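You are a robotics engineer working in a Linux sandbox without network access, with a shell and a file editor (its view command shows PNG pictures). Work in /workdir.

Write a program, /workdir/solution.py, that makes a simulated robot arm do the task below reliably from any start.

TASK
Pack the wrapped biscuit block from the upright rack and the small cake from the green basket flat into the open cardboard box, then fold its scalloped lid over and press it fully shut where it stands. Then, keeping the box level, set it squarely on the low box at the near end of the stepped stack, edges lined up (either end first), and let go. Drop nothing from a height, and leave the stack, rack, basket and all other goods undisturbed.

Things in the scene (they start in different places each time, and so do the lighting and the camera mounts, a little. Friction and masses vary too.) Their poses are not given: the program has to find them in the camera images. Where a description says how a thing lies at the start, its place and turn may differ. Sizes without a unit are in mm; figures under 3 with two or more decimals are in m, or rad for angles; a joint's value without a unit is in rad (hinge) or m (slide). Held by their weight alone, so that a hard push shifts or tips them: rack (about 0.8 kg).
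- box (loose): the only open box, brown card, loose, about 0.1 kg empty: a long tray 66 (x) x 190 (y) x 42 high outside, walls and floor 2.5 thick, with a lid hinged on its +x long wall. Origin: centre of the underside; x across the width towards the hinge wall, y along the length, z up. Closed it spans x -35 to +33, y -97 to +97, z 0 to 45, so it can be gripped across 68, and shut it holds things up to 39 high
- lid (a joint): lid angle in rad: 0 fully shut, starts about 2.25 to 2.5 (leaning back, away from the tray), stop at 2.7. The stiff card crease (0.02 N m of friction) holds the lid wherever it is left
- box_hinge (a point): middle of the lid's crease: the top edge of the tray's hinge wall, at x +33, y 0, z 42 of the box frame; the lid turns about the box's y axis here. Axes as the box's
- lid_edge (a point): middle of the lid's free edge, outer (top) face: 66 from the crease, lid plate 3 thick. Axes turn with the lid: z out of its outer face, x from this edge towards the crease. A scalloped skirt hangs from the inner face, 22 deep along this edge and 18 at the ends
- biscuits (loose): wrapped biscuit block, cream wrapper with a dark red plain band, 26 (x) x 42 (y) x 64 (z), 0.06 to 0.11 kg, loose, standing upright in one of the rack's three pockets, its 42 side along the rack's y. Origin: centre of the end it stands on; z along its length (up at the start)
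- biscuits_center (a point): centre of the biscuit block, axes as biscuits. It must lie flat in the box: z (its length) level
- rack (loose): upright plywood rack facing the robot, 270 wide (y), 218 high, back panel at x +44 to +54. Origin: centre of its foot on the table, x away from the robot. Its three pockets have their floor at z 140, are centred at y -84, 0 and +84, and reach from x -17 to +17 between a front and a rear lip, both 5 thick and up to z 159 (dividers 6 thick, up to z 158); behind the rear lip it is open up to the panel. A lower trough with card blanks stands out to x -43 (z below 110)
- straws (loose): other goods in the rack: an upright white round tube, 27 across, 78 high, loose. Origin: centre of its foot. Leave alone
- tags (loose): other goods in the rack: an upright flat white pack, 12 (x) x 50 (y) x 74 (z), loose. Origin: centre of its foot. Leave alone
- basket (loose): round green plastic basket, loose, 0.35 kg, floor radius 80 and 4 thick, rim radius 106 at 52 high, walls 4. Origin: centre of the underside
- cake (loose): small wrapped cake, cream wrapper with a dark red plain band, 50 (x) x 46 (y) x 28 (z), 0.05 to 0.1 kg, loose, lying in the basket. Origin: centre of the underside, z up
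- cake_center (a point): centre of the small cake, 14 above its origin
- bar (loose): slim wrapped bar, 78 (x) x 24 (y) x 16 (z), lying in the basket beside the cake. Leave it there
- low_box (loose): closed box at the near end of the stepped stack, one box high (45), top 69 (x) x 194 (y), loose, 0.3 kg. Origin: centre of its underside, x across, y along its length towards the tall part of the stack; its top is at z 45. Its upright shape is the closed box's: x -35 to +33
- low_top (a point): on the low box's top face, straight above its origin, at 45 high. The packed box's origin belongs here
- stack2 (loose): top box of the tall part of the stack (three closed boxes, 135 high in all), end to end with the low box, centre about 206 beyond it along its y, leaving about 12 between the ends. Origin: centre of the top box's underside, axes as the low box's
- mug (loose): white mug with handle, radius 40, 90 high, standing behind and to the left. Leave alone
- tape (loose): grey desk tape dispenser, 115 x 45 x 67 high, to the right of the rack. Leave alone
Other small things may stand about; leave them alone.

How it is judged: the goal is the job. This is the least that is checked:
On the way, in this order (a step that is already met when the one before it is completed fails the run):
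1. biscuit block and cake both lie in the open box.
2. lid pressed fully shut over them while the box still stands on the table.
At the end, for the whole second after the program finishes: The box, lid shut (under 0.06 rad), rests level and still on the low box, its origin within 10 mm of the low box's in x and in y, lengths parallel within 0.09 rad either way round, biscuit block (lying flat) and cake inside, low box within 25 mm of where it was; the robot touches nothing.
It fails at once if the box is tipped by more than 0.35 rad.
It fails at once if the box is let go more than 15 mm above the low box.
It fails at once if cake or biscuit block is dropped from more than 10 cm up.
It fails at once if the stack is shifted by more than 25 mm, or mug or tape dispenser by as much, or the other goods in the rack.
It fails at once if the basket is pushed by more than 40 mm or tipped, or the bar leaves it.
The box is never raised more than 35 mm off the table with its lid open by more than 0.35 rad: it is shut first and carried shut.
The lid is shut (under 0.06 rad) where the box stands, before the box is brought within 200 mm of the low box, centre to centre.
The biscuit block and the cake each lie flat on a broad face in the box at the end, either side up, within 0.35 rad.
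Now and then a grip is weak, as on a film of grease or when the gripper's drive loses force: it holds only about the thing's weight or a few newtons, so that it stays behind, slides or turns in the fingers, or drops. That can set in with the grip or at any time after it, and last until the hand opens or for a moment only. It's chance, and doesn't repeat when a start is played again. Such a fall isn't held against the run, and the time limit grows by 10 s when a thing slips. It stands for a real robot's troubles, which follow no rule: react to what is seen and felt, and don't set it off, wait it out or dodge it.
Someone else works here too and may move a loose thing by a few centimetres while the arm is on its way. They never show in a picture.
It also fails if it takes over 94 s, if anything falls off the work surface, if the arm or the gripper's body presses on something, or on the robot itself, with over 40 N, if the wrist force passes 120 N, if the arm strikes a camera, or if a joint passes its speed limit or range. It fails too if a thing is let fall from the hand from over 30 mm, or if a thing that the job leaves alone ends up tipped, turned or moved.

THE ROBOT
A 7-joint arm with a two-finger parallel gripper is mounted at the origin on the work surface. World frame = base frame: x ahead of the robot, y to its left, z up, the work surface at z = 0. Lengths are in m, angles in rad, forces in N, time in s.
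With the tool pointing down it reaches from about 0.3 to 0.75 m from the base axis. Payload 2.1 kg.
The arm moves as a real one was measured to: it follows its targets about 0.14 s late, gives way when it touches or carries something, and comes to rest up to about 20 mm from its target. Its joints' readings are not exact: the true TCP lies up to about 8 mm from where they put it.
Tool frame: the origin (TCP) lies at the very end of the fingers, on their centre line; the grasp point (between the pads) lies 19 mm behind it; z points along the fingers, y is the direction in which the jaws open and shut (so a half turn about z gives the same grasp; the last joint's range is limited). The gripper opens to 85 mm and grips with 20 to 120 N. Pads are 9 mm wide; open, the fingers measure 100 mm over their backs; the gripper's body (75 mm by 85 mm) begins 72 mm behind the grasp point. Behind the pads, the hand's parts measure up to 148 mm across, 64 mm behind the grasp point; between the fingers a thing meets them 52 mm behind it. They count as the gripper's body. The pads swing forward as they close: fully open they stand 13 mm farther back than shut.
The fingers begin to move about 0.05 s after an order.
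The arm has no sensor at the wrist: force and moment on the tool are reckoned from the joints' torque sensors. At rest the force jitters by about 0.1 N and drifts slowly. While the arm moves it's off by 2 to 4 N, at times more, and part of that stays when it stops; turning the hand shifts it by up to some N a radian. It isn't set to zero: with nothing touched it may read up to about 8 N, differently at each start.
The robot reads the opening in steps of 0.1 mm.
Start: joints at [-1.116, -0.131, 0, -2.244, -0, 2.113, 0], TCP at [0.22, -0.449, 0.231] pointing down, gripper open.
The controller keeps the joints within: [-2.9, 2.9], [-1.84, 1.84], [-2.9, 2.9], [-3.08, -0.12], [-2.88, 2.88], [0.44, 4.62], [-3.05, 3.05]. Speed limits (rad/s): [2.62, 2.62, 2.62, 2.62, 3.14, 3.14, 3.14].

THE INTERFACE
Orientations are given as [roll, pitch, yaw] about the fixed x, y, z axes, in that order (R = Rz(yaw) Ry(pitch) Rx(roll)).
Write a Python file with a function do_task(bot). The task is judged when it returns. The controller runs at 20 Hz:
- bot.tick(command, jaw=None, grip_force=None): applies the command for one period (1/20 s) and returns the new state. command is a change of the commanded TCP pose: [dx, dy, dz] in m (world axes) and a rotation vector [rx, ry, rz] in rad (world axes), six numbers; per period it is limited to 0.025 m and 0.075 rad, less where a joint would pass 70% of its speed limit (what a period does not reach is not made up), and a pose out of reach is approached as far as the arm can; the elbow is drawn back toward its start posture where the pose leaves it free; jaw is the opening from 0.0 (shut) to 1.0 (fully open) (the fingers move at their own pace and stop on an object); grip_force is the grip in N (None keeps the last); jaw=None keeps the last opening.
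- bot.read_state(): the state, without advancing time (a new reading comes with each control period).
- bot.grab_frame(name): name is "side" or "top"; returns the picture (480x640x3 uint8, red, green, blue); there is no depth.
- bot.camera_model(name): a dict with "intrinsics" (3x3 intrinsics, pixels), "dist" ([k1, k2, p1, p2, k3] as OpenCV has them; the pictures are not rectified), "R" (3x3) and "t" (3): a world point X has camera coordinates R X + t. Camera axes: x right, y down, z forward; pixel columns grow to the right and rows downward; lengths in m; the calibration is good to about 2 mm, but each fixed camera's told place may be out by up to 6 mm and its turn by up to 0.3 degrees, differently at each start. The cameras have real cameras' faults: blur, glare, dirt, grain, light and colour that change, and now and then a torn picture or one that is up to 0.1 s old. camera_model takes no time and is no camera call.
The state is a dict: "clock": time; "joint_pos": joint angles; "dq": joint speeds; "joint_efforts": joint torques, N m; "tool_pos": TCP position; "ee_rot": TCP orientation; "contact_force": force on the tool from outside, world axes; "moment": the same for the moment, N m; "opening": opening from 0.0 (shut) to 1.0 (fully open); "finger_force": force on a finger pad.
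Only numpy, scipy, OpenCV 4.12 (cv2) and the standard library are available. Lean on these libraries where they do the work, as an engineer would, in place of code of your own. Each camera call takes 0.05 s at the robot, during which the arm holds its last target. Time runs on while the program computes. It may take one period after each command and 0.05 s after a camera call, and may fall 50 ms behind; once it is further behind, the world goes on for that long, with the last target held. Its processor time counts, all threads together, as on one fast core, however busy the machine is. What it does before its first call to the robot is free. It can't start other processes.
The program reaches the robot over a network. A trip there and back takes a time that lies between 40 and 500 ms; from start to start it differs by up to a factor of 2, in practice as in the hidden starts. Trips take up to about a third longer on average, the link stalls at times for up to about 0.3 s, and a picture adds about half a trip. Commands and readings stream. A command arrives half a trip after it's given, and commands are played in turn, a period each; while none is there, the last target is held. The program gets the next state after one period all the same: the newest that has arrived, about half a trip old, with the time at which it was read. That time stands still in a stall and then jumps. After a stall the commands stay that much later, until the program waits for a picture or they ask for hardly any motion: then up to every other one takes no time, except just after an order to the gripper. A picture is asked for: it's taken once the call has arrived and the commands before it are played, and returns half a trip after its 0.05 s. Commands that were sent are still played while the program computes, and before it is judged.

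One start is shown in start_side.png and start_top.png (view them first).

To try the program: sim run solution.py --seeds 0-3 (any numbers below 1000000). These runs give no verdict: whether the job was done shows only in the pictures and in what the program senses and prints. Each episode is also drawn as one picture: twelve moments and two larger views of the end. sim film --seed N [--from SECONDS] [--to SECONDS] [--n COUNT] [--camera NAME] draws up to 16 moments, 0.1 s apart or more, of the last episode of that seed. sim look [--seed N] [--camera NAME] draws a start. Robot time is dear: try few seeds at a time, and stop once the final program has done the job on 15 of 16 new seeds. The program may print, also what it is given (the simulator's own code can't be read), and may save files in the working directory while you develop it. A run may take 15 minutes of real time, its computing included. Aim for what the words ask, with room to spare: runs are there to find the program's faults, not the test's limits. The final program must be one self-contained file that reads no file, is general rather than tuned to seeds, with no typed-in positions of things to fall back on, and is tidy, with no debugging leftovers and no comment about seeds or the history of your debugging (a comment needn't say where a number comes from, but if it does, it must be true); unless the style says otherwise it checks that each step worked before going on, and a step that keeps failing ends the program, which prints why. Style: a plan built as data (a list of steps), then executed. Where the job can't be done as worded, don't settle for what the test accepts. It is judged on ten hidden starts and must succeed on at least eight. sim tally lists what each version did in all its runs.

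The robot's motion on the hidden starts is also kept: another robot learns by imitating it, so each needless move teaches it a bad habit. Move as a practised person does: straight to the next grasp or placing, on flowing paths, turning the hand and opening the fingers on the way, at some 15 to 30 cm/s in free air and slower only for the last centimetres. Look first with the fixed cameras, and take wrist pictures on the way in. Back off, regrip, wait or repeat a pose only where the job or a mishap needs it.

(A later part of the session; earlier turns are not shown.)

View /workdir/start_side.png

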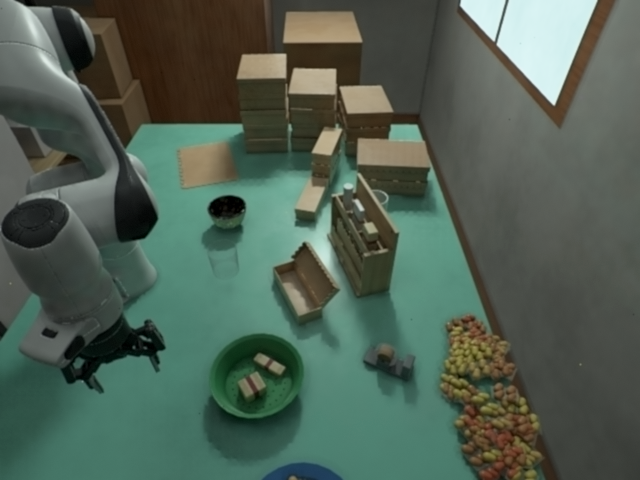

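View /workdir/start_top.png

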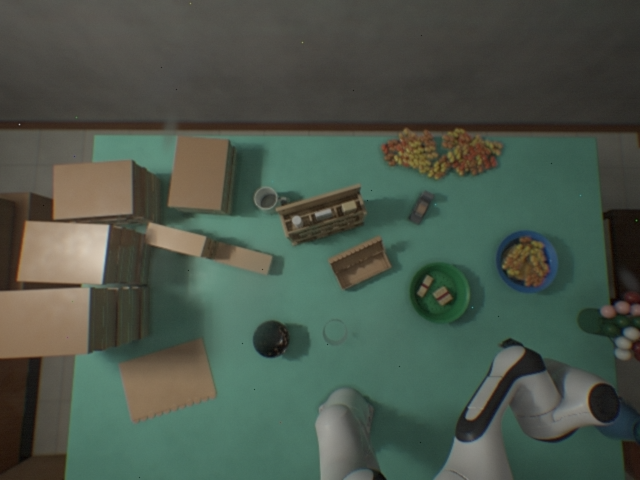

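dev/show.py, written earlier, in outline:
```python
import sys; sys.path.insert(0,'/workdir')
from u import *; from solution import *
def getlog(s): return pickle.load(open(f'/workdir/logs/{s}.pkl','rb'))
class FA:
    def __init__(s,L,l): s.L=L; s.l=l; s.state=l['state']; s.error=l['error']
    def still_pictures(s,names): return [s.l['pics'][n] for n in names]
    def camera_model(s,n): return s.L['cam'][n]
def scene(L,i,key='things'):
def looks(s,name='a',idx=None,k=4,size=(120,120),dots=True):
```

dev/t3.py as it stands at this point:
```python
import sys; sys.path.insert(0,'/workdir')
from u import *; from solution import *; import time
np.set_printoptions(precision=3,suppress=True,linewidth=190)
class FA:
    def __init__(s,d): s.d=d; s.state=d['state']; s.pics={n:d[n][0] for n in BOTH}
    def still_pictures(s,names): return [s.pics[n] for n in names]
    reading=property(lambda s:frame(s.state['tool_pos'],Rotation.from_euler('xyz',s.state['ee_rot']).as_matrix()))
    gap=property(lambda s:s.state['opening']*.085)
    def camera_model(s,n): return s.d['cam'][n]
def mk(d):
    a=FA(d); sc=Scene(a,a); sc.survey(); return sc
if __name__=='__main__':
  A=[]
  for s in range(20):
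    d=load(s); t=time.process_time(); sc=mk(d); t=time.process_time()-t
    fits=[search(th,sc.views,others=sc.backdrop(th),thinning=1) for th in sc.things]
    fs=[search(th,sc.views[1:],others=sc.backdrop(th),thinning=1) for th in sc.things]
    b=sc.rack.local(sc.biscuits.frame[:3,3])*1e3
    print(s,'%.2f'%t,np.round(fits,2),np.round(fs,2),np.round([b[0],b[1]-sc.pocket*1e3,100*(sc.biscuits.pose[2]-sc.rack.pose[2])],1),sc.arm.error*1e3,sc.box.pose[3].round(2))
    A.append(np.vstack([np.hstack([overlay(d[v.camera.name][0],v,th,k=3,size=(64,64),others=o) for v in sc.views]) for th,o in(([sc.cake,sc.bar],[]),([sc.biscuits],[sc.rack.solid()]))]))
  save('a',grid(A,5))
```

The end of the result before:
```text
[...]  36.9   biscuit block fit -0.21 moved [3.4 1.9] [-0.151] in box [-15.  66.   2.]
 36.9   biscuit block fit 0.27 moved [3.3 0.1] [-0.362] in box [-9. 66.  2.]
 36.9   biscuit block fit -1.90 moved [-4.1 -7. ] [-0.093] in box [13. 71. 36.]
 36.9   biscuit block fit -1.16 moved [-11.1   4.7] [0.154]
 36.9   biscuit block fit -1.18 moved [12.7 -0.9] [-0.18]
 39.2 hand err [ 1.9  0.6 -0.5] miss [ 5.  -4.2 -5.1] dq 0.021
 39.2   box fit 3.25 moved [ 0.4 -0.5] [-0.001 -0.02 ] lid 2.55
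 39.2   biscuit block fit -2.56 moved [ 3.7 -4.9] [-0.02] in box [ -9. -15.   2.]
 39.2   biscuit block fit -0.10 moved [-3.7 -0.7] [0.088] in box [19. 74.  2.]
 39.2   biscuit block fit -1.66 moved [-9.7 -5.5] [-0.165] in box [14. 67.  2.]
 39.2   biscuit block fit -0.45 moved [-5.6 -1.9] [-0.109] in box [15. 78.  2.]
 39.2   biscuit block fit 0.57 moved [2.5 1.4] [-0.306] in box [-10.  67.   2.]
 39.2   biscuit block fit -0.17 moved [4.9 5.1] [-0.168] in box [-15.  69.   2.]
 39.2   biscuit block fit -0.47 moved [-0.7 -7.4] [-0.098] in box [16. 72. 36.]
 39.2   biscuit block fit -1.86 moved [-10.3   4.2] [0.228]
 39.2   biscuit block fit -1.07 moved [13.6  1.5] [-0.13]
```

```bash
cd /workdir/dev && export OMP_NUM_THREADS=1 OPENBLAS_NUM_THREADS=1 && cat film.py; python3 - <<'E'
from show import *
L=getlog(2); A=[]
for i in (5,6,7):
    sc=scene(L,i); l=L['looks'][i]
    for v in sc.views:
        A.append(overlay(l['pics'][v.camera.name],v,[sc.box],k=4,size=(160,160),centre=sc.box.frame[:3,3]+Z*.05+X*.06))
save('a',grid(A,2*3//2))
print(sc.box.pose,sc.rack.pose)
E
python3 show.py 2 >/dev/null 2>&1 </dev/null; cp ../pics/b.png ../pics/c.png;  python3 - <<'E'
from show import *
L=getlog(2); A=[]
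for i in (5,6,7):
    sc=scene(L,i); l=L['looks'][i]
    for v in sc.views:
        A.append(overlay(l['pics'][v.camera.name],v,[sc.box],k=4,size=(160,160),centre=sc.box.frame[:3,3]+Z*.05+X*.06))
save('a',grid(A,3)); ticks(2,t0=17,t1=23)
E
```

View /workdir/pics/a.png

View /workdir/pics/b.png

```text
# film.py seed cam x y w h t0 t1 n  (crop given in 640x480 pixels)
import sys,subprocess,cv2,numpy as np
seed,cam,x,y,w,h,t0,t1,n=sys.argv[1],sys.argv[2],*map(float,sys.argv[3:10]); A=[]; ts=np.linspace(t0,t1,int(n))
for i in range(0,len(ts),4):
    o=subprocess.run(['sim','film','--seed',seed,'--from',str(ts[i]),'--to',str(ts[i+3]),'--n','4','--camera',cam],capture_output=True,text=True); im=cv2.imread(o.stdout.split()[-1]); k=600/640
    for j in range(4):
        f=im[450*(j//2):,600*(j%2):]
        if f.size==0: continue
        c=cv2.resize(f[int(y*k):int((y+h)*k),int(x*k):int((x+w)*k)],(480,int(480*h/w)),interpolation=cv2.INTER_CUBIC); cv2.putText(c,'%.2f'%ts[i+j],(3,18),0,.6,(0,255,255),2); A.append(c)
while len(A)%4: A.append(A[0]*0)
cv2.imwrite('/workdir/pics/f.png',np.vstack([np.hstack(A[i:i+4]) for i in range(0,len(A),4)]))
[ 0.565 -0.145 -0.301  2.569] [ 0.721 -0.    -0.075]
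```

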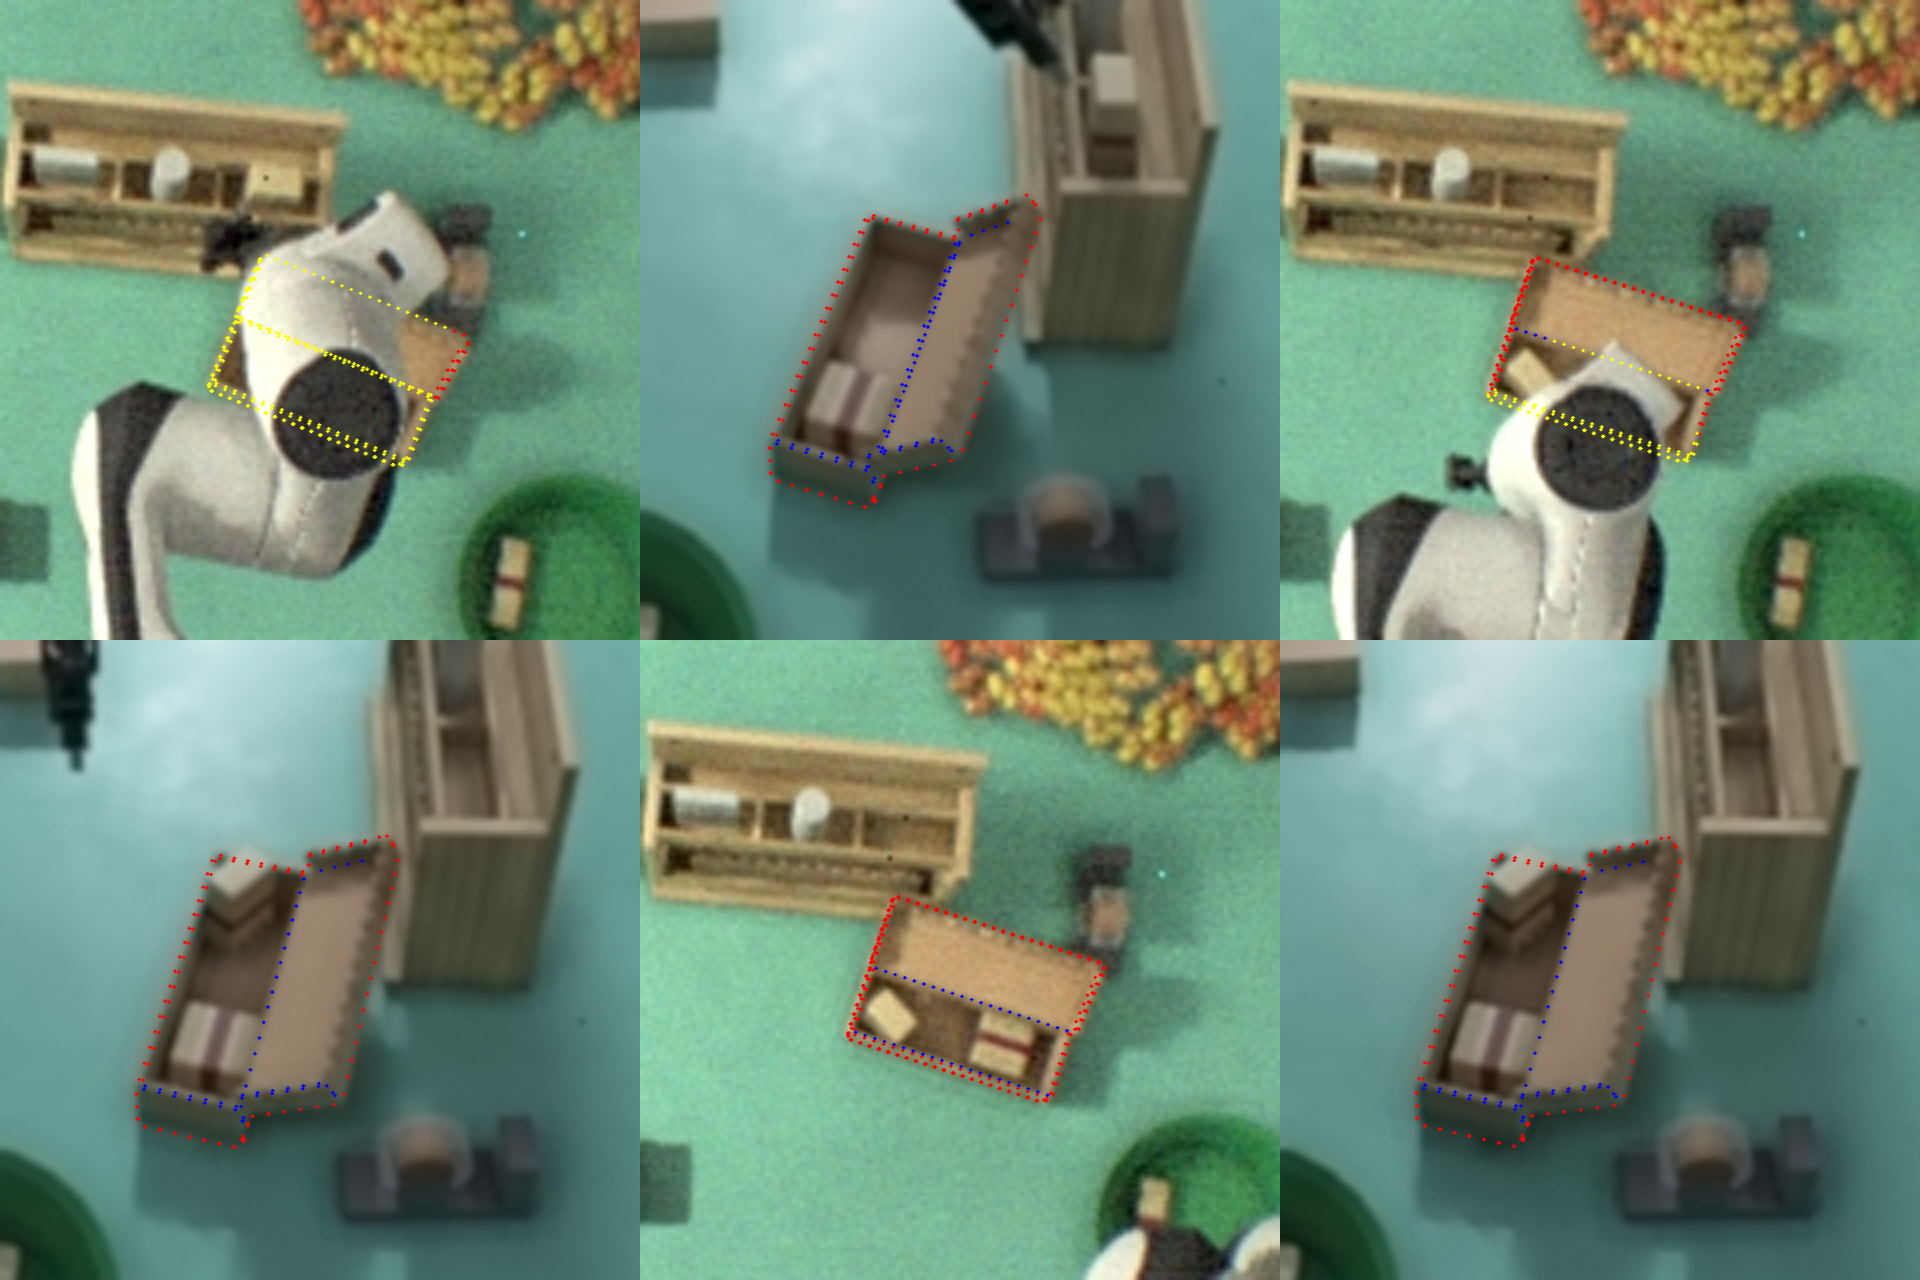

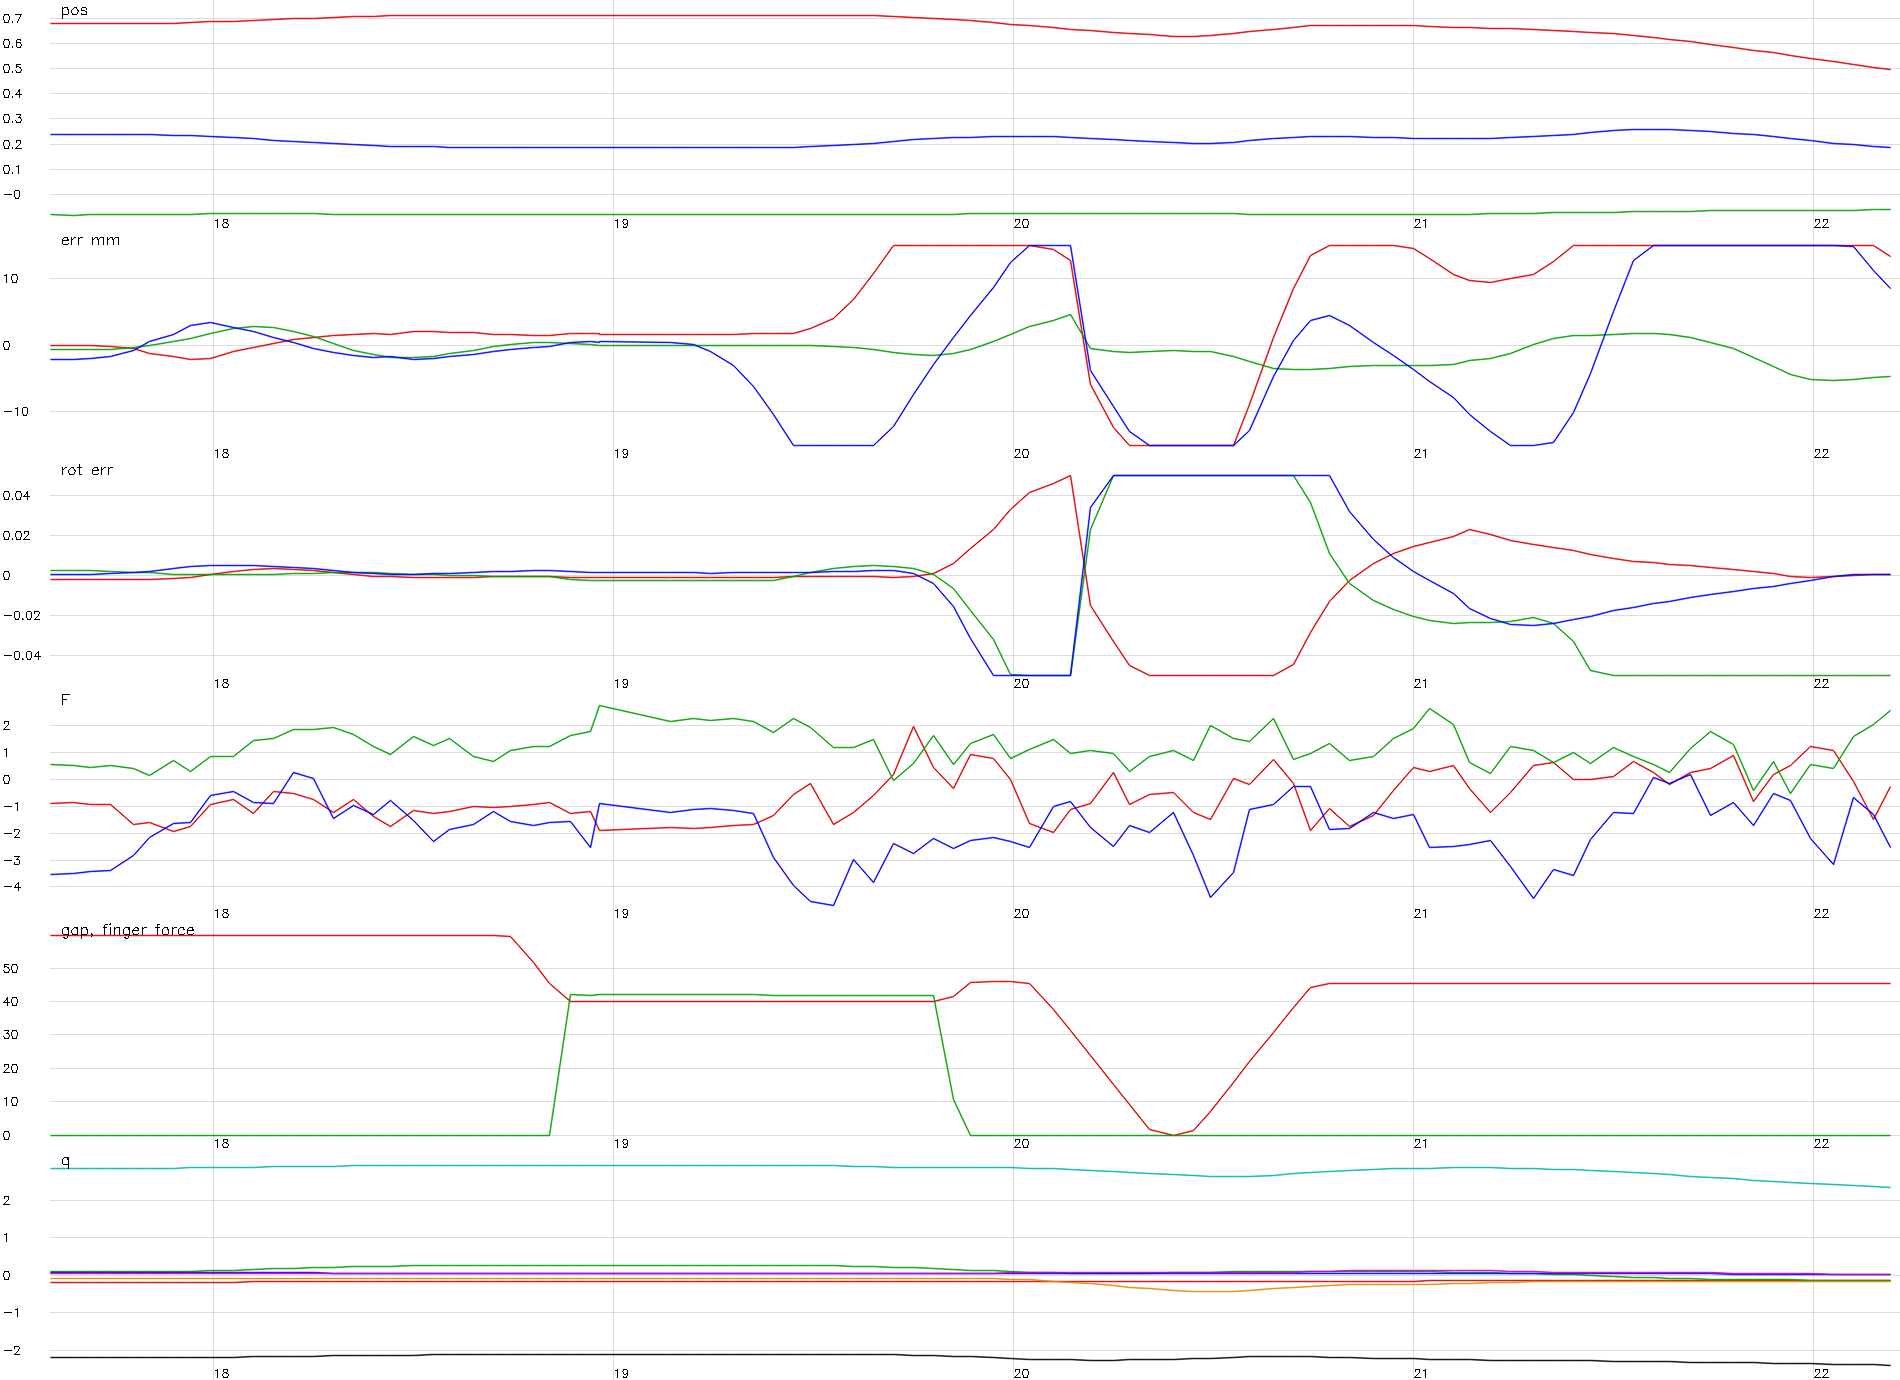

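```bash
cd /workdir/dev && export OMP_NUM_THREADS=1 OPENBLAS_NUM_THREADS=1 && cat > lag.py <<'E'
from show import *
rows=[]
for s in sys.argv[1:]:
    T=getlog(s)['ticks']; t=np.array([x[0]['clock'] for x in T]); n=len(T)
    def vec(M): return np.r_[M[:3,3],0.2*M[:3,:3].ravel()/1.414]
    E=np.array([vec(x[2]) for x in T]); R=np.array([vec(frame(x[0]['tool_pos'],Rotation.from_euler('xyz',x[0]['ee_rot']).as_matrix())) for x in T])
    lag=np.zeros(n)
    for i in range(12,n-4):
        ks=np.arange(-3,10,.25); P=np.array([[np.interp(i-k,np.arange(i-12,i+5),E[i-12:i+5,j]) if i+5<=n else 0 for j in range(12)] for k in ks])
        if np.linalg.norm(E[i]-E[i-1])>.005: lag[i]=ks[np.linalg.norm(P-R[i],axis=1).argmin()]
    rows.append(('seed %s lag(red) dclock(green)'%s,np.arange(n)*.05,np.c_[lag,np.clip(np.diff(t,prepend=0)/.05,0,8)]))
plot('b',rows,W=1900,H=300)
E
python3 lag.py 2 8 10
python3 - <<'E'
from show import *
L=getlog(2); sc=scene(L,7); g=sc.biscuits; g.rest(64); g.put(sc.box.frame@frame((-.009,.066,BOX_FLOOR)))
best=max((search(g,sc.views,lattice(.006,.002),np.linspace(-1.6,1.6,25),sc.backdrop(g)),) for _ in range(1)); refine([g],sc.views,sc.backdrop(g))
for v in sc.views:
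    o=Outline(g,v,sc.backdrop(g)); print(v.camera.name,o.whole,len(o.points),np.bincount(o.kinds,minlength=5),o.evidence(STAY,0),o.band.shape); b=o.band; o.band=b[:,:0]; print('  no band',o.evidence(STAY,0))
    for k in range(5):
        o2=Outline(g,v,sc.backdrop(g)); m=o2.kinds==k; o2.band=b[:,:0]
        if m.any(): o2.points,o2.along,o2.inward,o2.odds=o2.points[m],o2.along[m],o2.inward[m],o2.odds[:,m]; print('   kind',k,m.sum(),o2.evidence(STAY,0)/m.sum())
save('a',np.hstack([overlay(L['looks'][7]['pics'][v.camera.name],v,[g],k=10,size=(60,60),others=sc.backdrop(g)) for v in sc.views]))
E
```

View /workdir/pics/a.png

View /workdir/pics/b.png

```text
top 38 35 [ 0  1 12 19  3] [44.797] (3, 0, 3)
  no band [44.797]
   kind 1 1 [2.031]
   kind 2 12 [0.081]
   kind 3 19 [2.208]
   kind 4 3 [-0.053]
side 59 59 [12  4 26  2 15] [-13.655] (3, 3, 3)
  no band [-7.074]
   kind 0 12 [-0.836]
   kind 1 4 [0.779]
   kind 2 26 [-0.065]
   kind 3 2 [-0.597]
   kind 4 15 [0.181]
```

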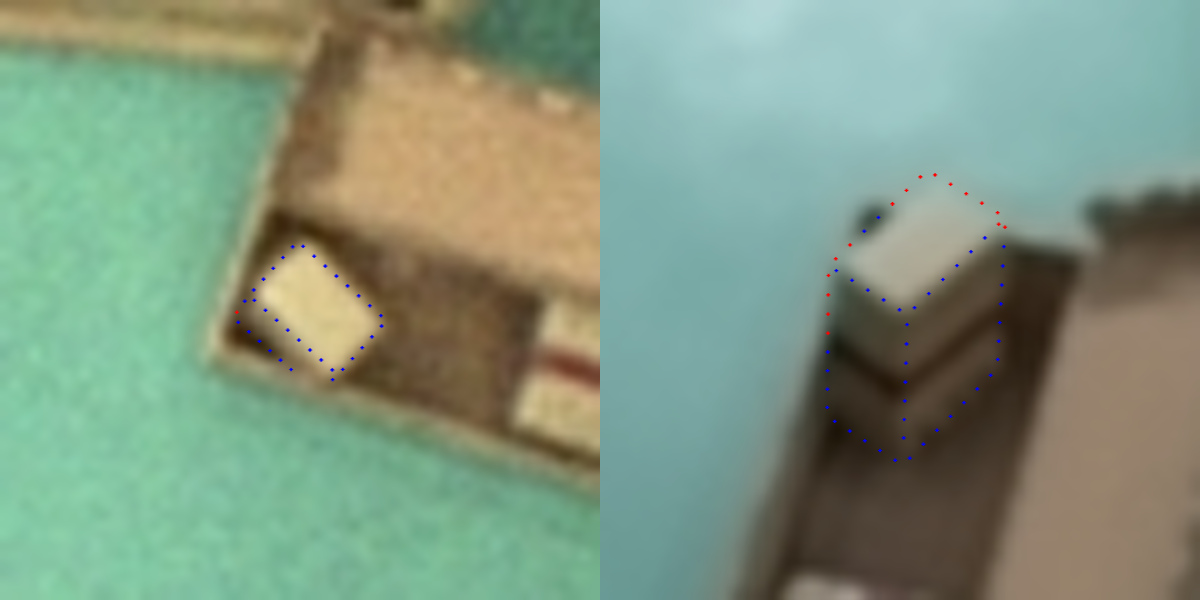

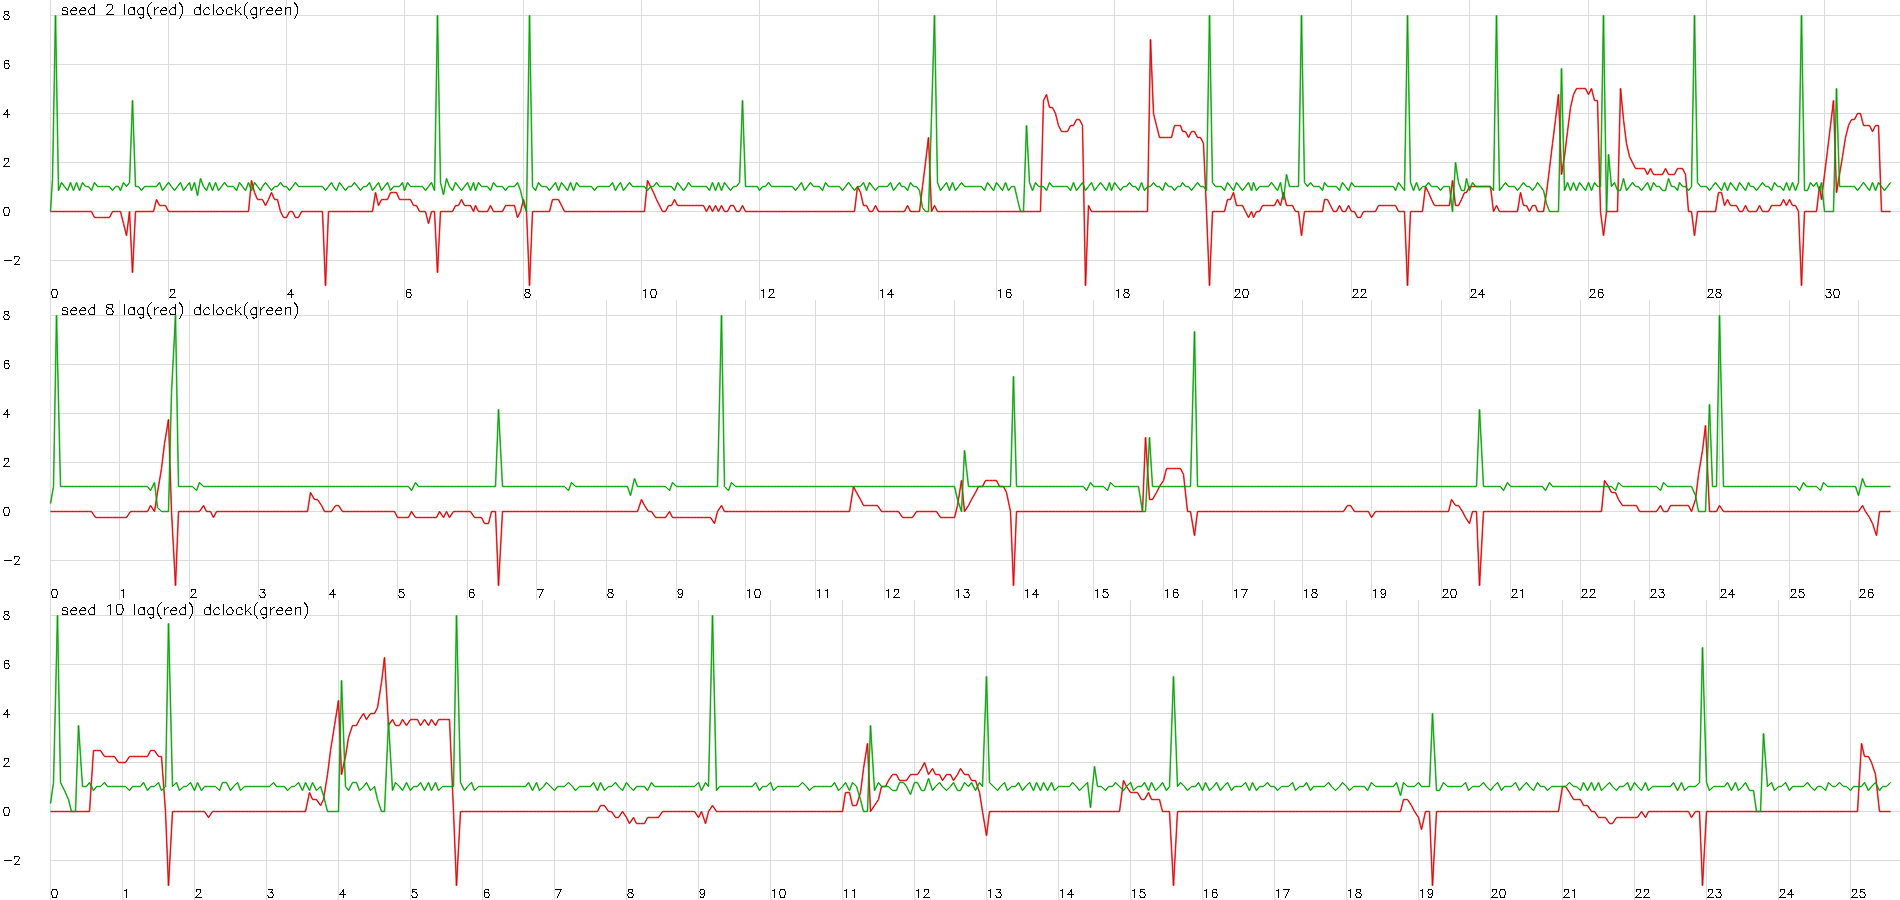

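```bash
cd /workdir/dev && export OMP_NUM_THREADS=1 OPENBLAS_NUM_THREADS=1 && python3 - <<'E'
from t3 import *
def col(v,P): return np.array([np.median(v.at(i,np.asarray(P))) for i in (v.bright,v.warm,v.yellow)])
def topf(g): return apply(g.frame,[(a*g.extent[0],b*g.extent[1],g.extent[2]) for a in(-.25,.25) for b in(-.25,.25)])
for s in range(20):
    sc=mk(load(s)); v=sc.views[0]; r=col(v,topf(sc.bar))
    print(s,r.round(2),*[(col(v,P)-r).round(2) for P in (topf(sc.cake),topf(sc.biscuits),apply(sc.box.frame,[(0,y,0) for y in(-.04,0,.04)]),apply(sc.box.frame@sc.box.lid,[(-.03,y,0) for y in(-.04,0,.04)]),apply(sc.rack.frame,[(.049,y,.218) for y in(-.04,0,.04)]))])
from show import *
for s in (2,8,10):
  L=getlog(s)
  for i,l in enumerate(L['looks']):
    if 'top' in l['pics']:
        sc=scene(L,i); v=sc.views[0]; print(s,i,col(v,topf(sc.bar)).round(2),col(v,topf(sc.cake)).round(2))
E
```

```text
0 [5.01 0.03 0.24] [-0.06  0.05 -0.  ] [ 0.08  0.03 -0.01] [-0.03  0.13 -0.  ] [-0.08  0.13  0.  ] [ 0.07  0.01 -0.03]
1 [4.74 0.01 0.21] [0.01 0.04 0.01] [ 0.23  0.01 -0.  ] [-0.35  0.11 -0.04] [-0.35  0.09 -0.04] [ 0.25 -0.07 -0.02]
2 [4.56 0.03 0.31] [ 0.03  0.06 -0.02] [0.19 0.05 0.  ] [-0.01  0.15  0.  ] [-0.02  0.16  0.01] [ 0.23  0.03 -0.04]
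3 [4.91 0.05 0.24] [-0.04  0.03  0.01] [ 0.18  0.02 -0.01] [-0.04  0.12 -0.  ] [-0.42  0.12  0.02] [ 0.06 -0.   -0.02]
4 [4.74 0.04 0.29] [-0.04  0.05  0.  ] [0.16 0.03 0.  ] [-0.01  0.13  0.01] [-0.16  0.14  0.02] [0.16 0.03 0.  ]
5 [ 4.87 -0.01  0.17] [-0.03  0.04 -0.  ] [ 0.25  0.02 -0.01] [-0.15  0.13 -0.  ] [-0.4   0.11 -0.02] [ 0.12  0.01 -0.03]
6 [4.78 0.05 0.22] [-0.04  0.06  0.01] [0.02 0.04 0.02] [-0.31  0.16  0.05] [0.04 0.13 0.03] [-0.11  0.08 -0.  ]
7 [4.85 0.05 0.29] [ 0.02  0.05 -0.01] [ 0.2   0.04 -0.01] [-0.02  0.13  0.  ] [-0.02  0.13  0.  ] [ 0.19  0.04 -0.05]
8 [4.39 0.06 0.27] [-0.05  0.04 -0.02] [ 0.16  0.03 -0.01] [-0.02  0.13 -0.  ] [0.01 0.12 0.  ] [ 0.06  0.02 -0.03]
9 [5.16 0.05 0.27] [0.04 0.03 0.  ] [ 0.24 -0.   -0.01] [ 0.05  0.12 -0.01] [-0.12  0.13  0.02] [ 0.23 -0.01 -0.02]
10 [5.   0.05 0.24] [-0.02  0.04 -0.02] [ 0.16  0.03 -0.02] [-0.03  0.13 -0.01] [-0.07  0.14 -0.  ] [ 0.09  0.01 -0.05]
11 [5.28 0.03 0.26] [ 0.06  0.04 -0.01] [ 0.1   0.02 -0.  ] [-0.01  0.11 -0.01] [-0.4   0.09 -0.04] [ 0.11 -0.01 -0.04]
12 [4.71 0.06 0.26] [ 0.07  0.04 -0.02] [ 0.49  0.03 -0.01] [-0.06  0.15  0.  ] [-0.15  0.14  0.01] [0.34 0.03 0.02]
13 [4.61 0.04 0.26] [-0.02  0.02  0.  ] [0.18 0.02 0.  ] [-0.    0.12  0.  ] [-0.51  0.11 -0.02] [ 0.16  0.02 -0.06]
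14 [4.73 0.04 0.28] [-0.02  0.02 -0.01] [ 0.36  0.01 -0.03] [-0.11  0.12 -0.02] [-0.2   0.12  0.  ] [ 0.21 -0.03 -0.07]
15 [4.98 0.04 0.26] [-0.06  0.03 -0.  ] [ 0.17  0.02 -0.  ] [-0.04  0.12  0.  ] [-0.46  0.14  0.01] [ 0.05  0.   -0.04]
16 [4.87 0.08 0.27] [-0.07  0.03  0.02] [ 0.22  0.01 -0.02] [-0.12  0.11  0.02] [-0.51  0.13  0.04] [ 0.16 -0.03 -0.03]
17 [4.93 0.04 0.24] [-0.01  0.04 -0.01] [ 0.11  0.03 -0.  ] [ 0.    0.13 -0.  ] [-0.04  0.12  0.  ] [-0.03  0.04 -0.01]
18 [5.22 0.04 0.25] [-0.03  0.06 -0.01] [ 0.19  0.01 -0.03] [ 0.01  0.13 -0.02] [-0.36  0.14 -0.01] [ 0.21 -0.   -0.07]
19 [4.66 0.05 0.24] [-0.11  0.04  0.01] [0.11 0.03 0.01] [ 0.    0.13 -0.01] [-0.1   0.13  0.01] [0.08 0.01 0.01]
2 0 [4.51 0.04 0.31] [4.55 0.08 0.29]
2 2 [4.65 0.04 0.3 ] [4.74 0.08 0.28]
2 5 [4.53 0.03 0.3 ] [3.62 0.01 0.09]
2 6 [4.51 0.03 0.3 ] [ 4.36 -0.01  0.07]
2 7 [4.55 0.03 0.22] [4.59 0.12 0.28]
2 8 [4.5  0.04 0.31] [ 3.63 -0.01  0.08]
2 9 [4.54 0.03 0.2 ] [4.56 0.13 0.28]
2 10 [4.54 0.03 0.3 ] [4.2  0.   0.07]
2 11 [4.53 0.04 0.2 ] [4.58 0.13 0.29]
2 12 [4.48 0.03 0.31] [ 3.72 -0.01  0.07]
2 13 [4.52 0.05 0.18] [4.56 0.11 0.3 ]
8 0 [4.41 0.07 0.27] [4.42 0.1  0.25]
8 3 [4.44 0.07 0.27] [4.47 0.11 0.25]
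8 7 [4.24 0.06 0.28] [ 4.16 -0.37  0.14]
8 8 [4.26 0.06 0.28] [ 4.21 -0.37  0.14]
10 0 [4.97 0.04 0.24] [4.95 0.09 0.23]
10 3 [4.93 0.05 0.23] [5.05 0.1  0.21]
10 7 [4.97 0.04 0.24] [ 4.93 -0.37  0.1 ]
10 8 [4.9  0.04 0.24] [ 4.89 -0.36  0.1 ]
```

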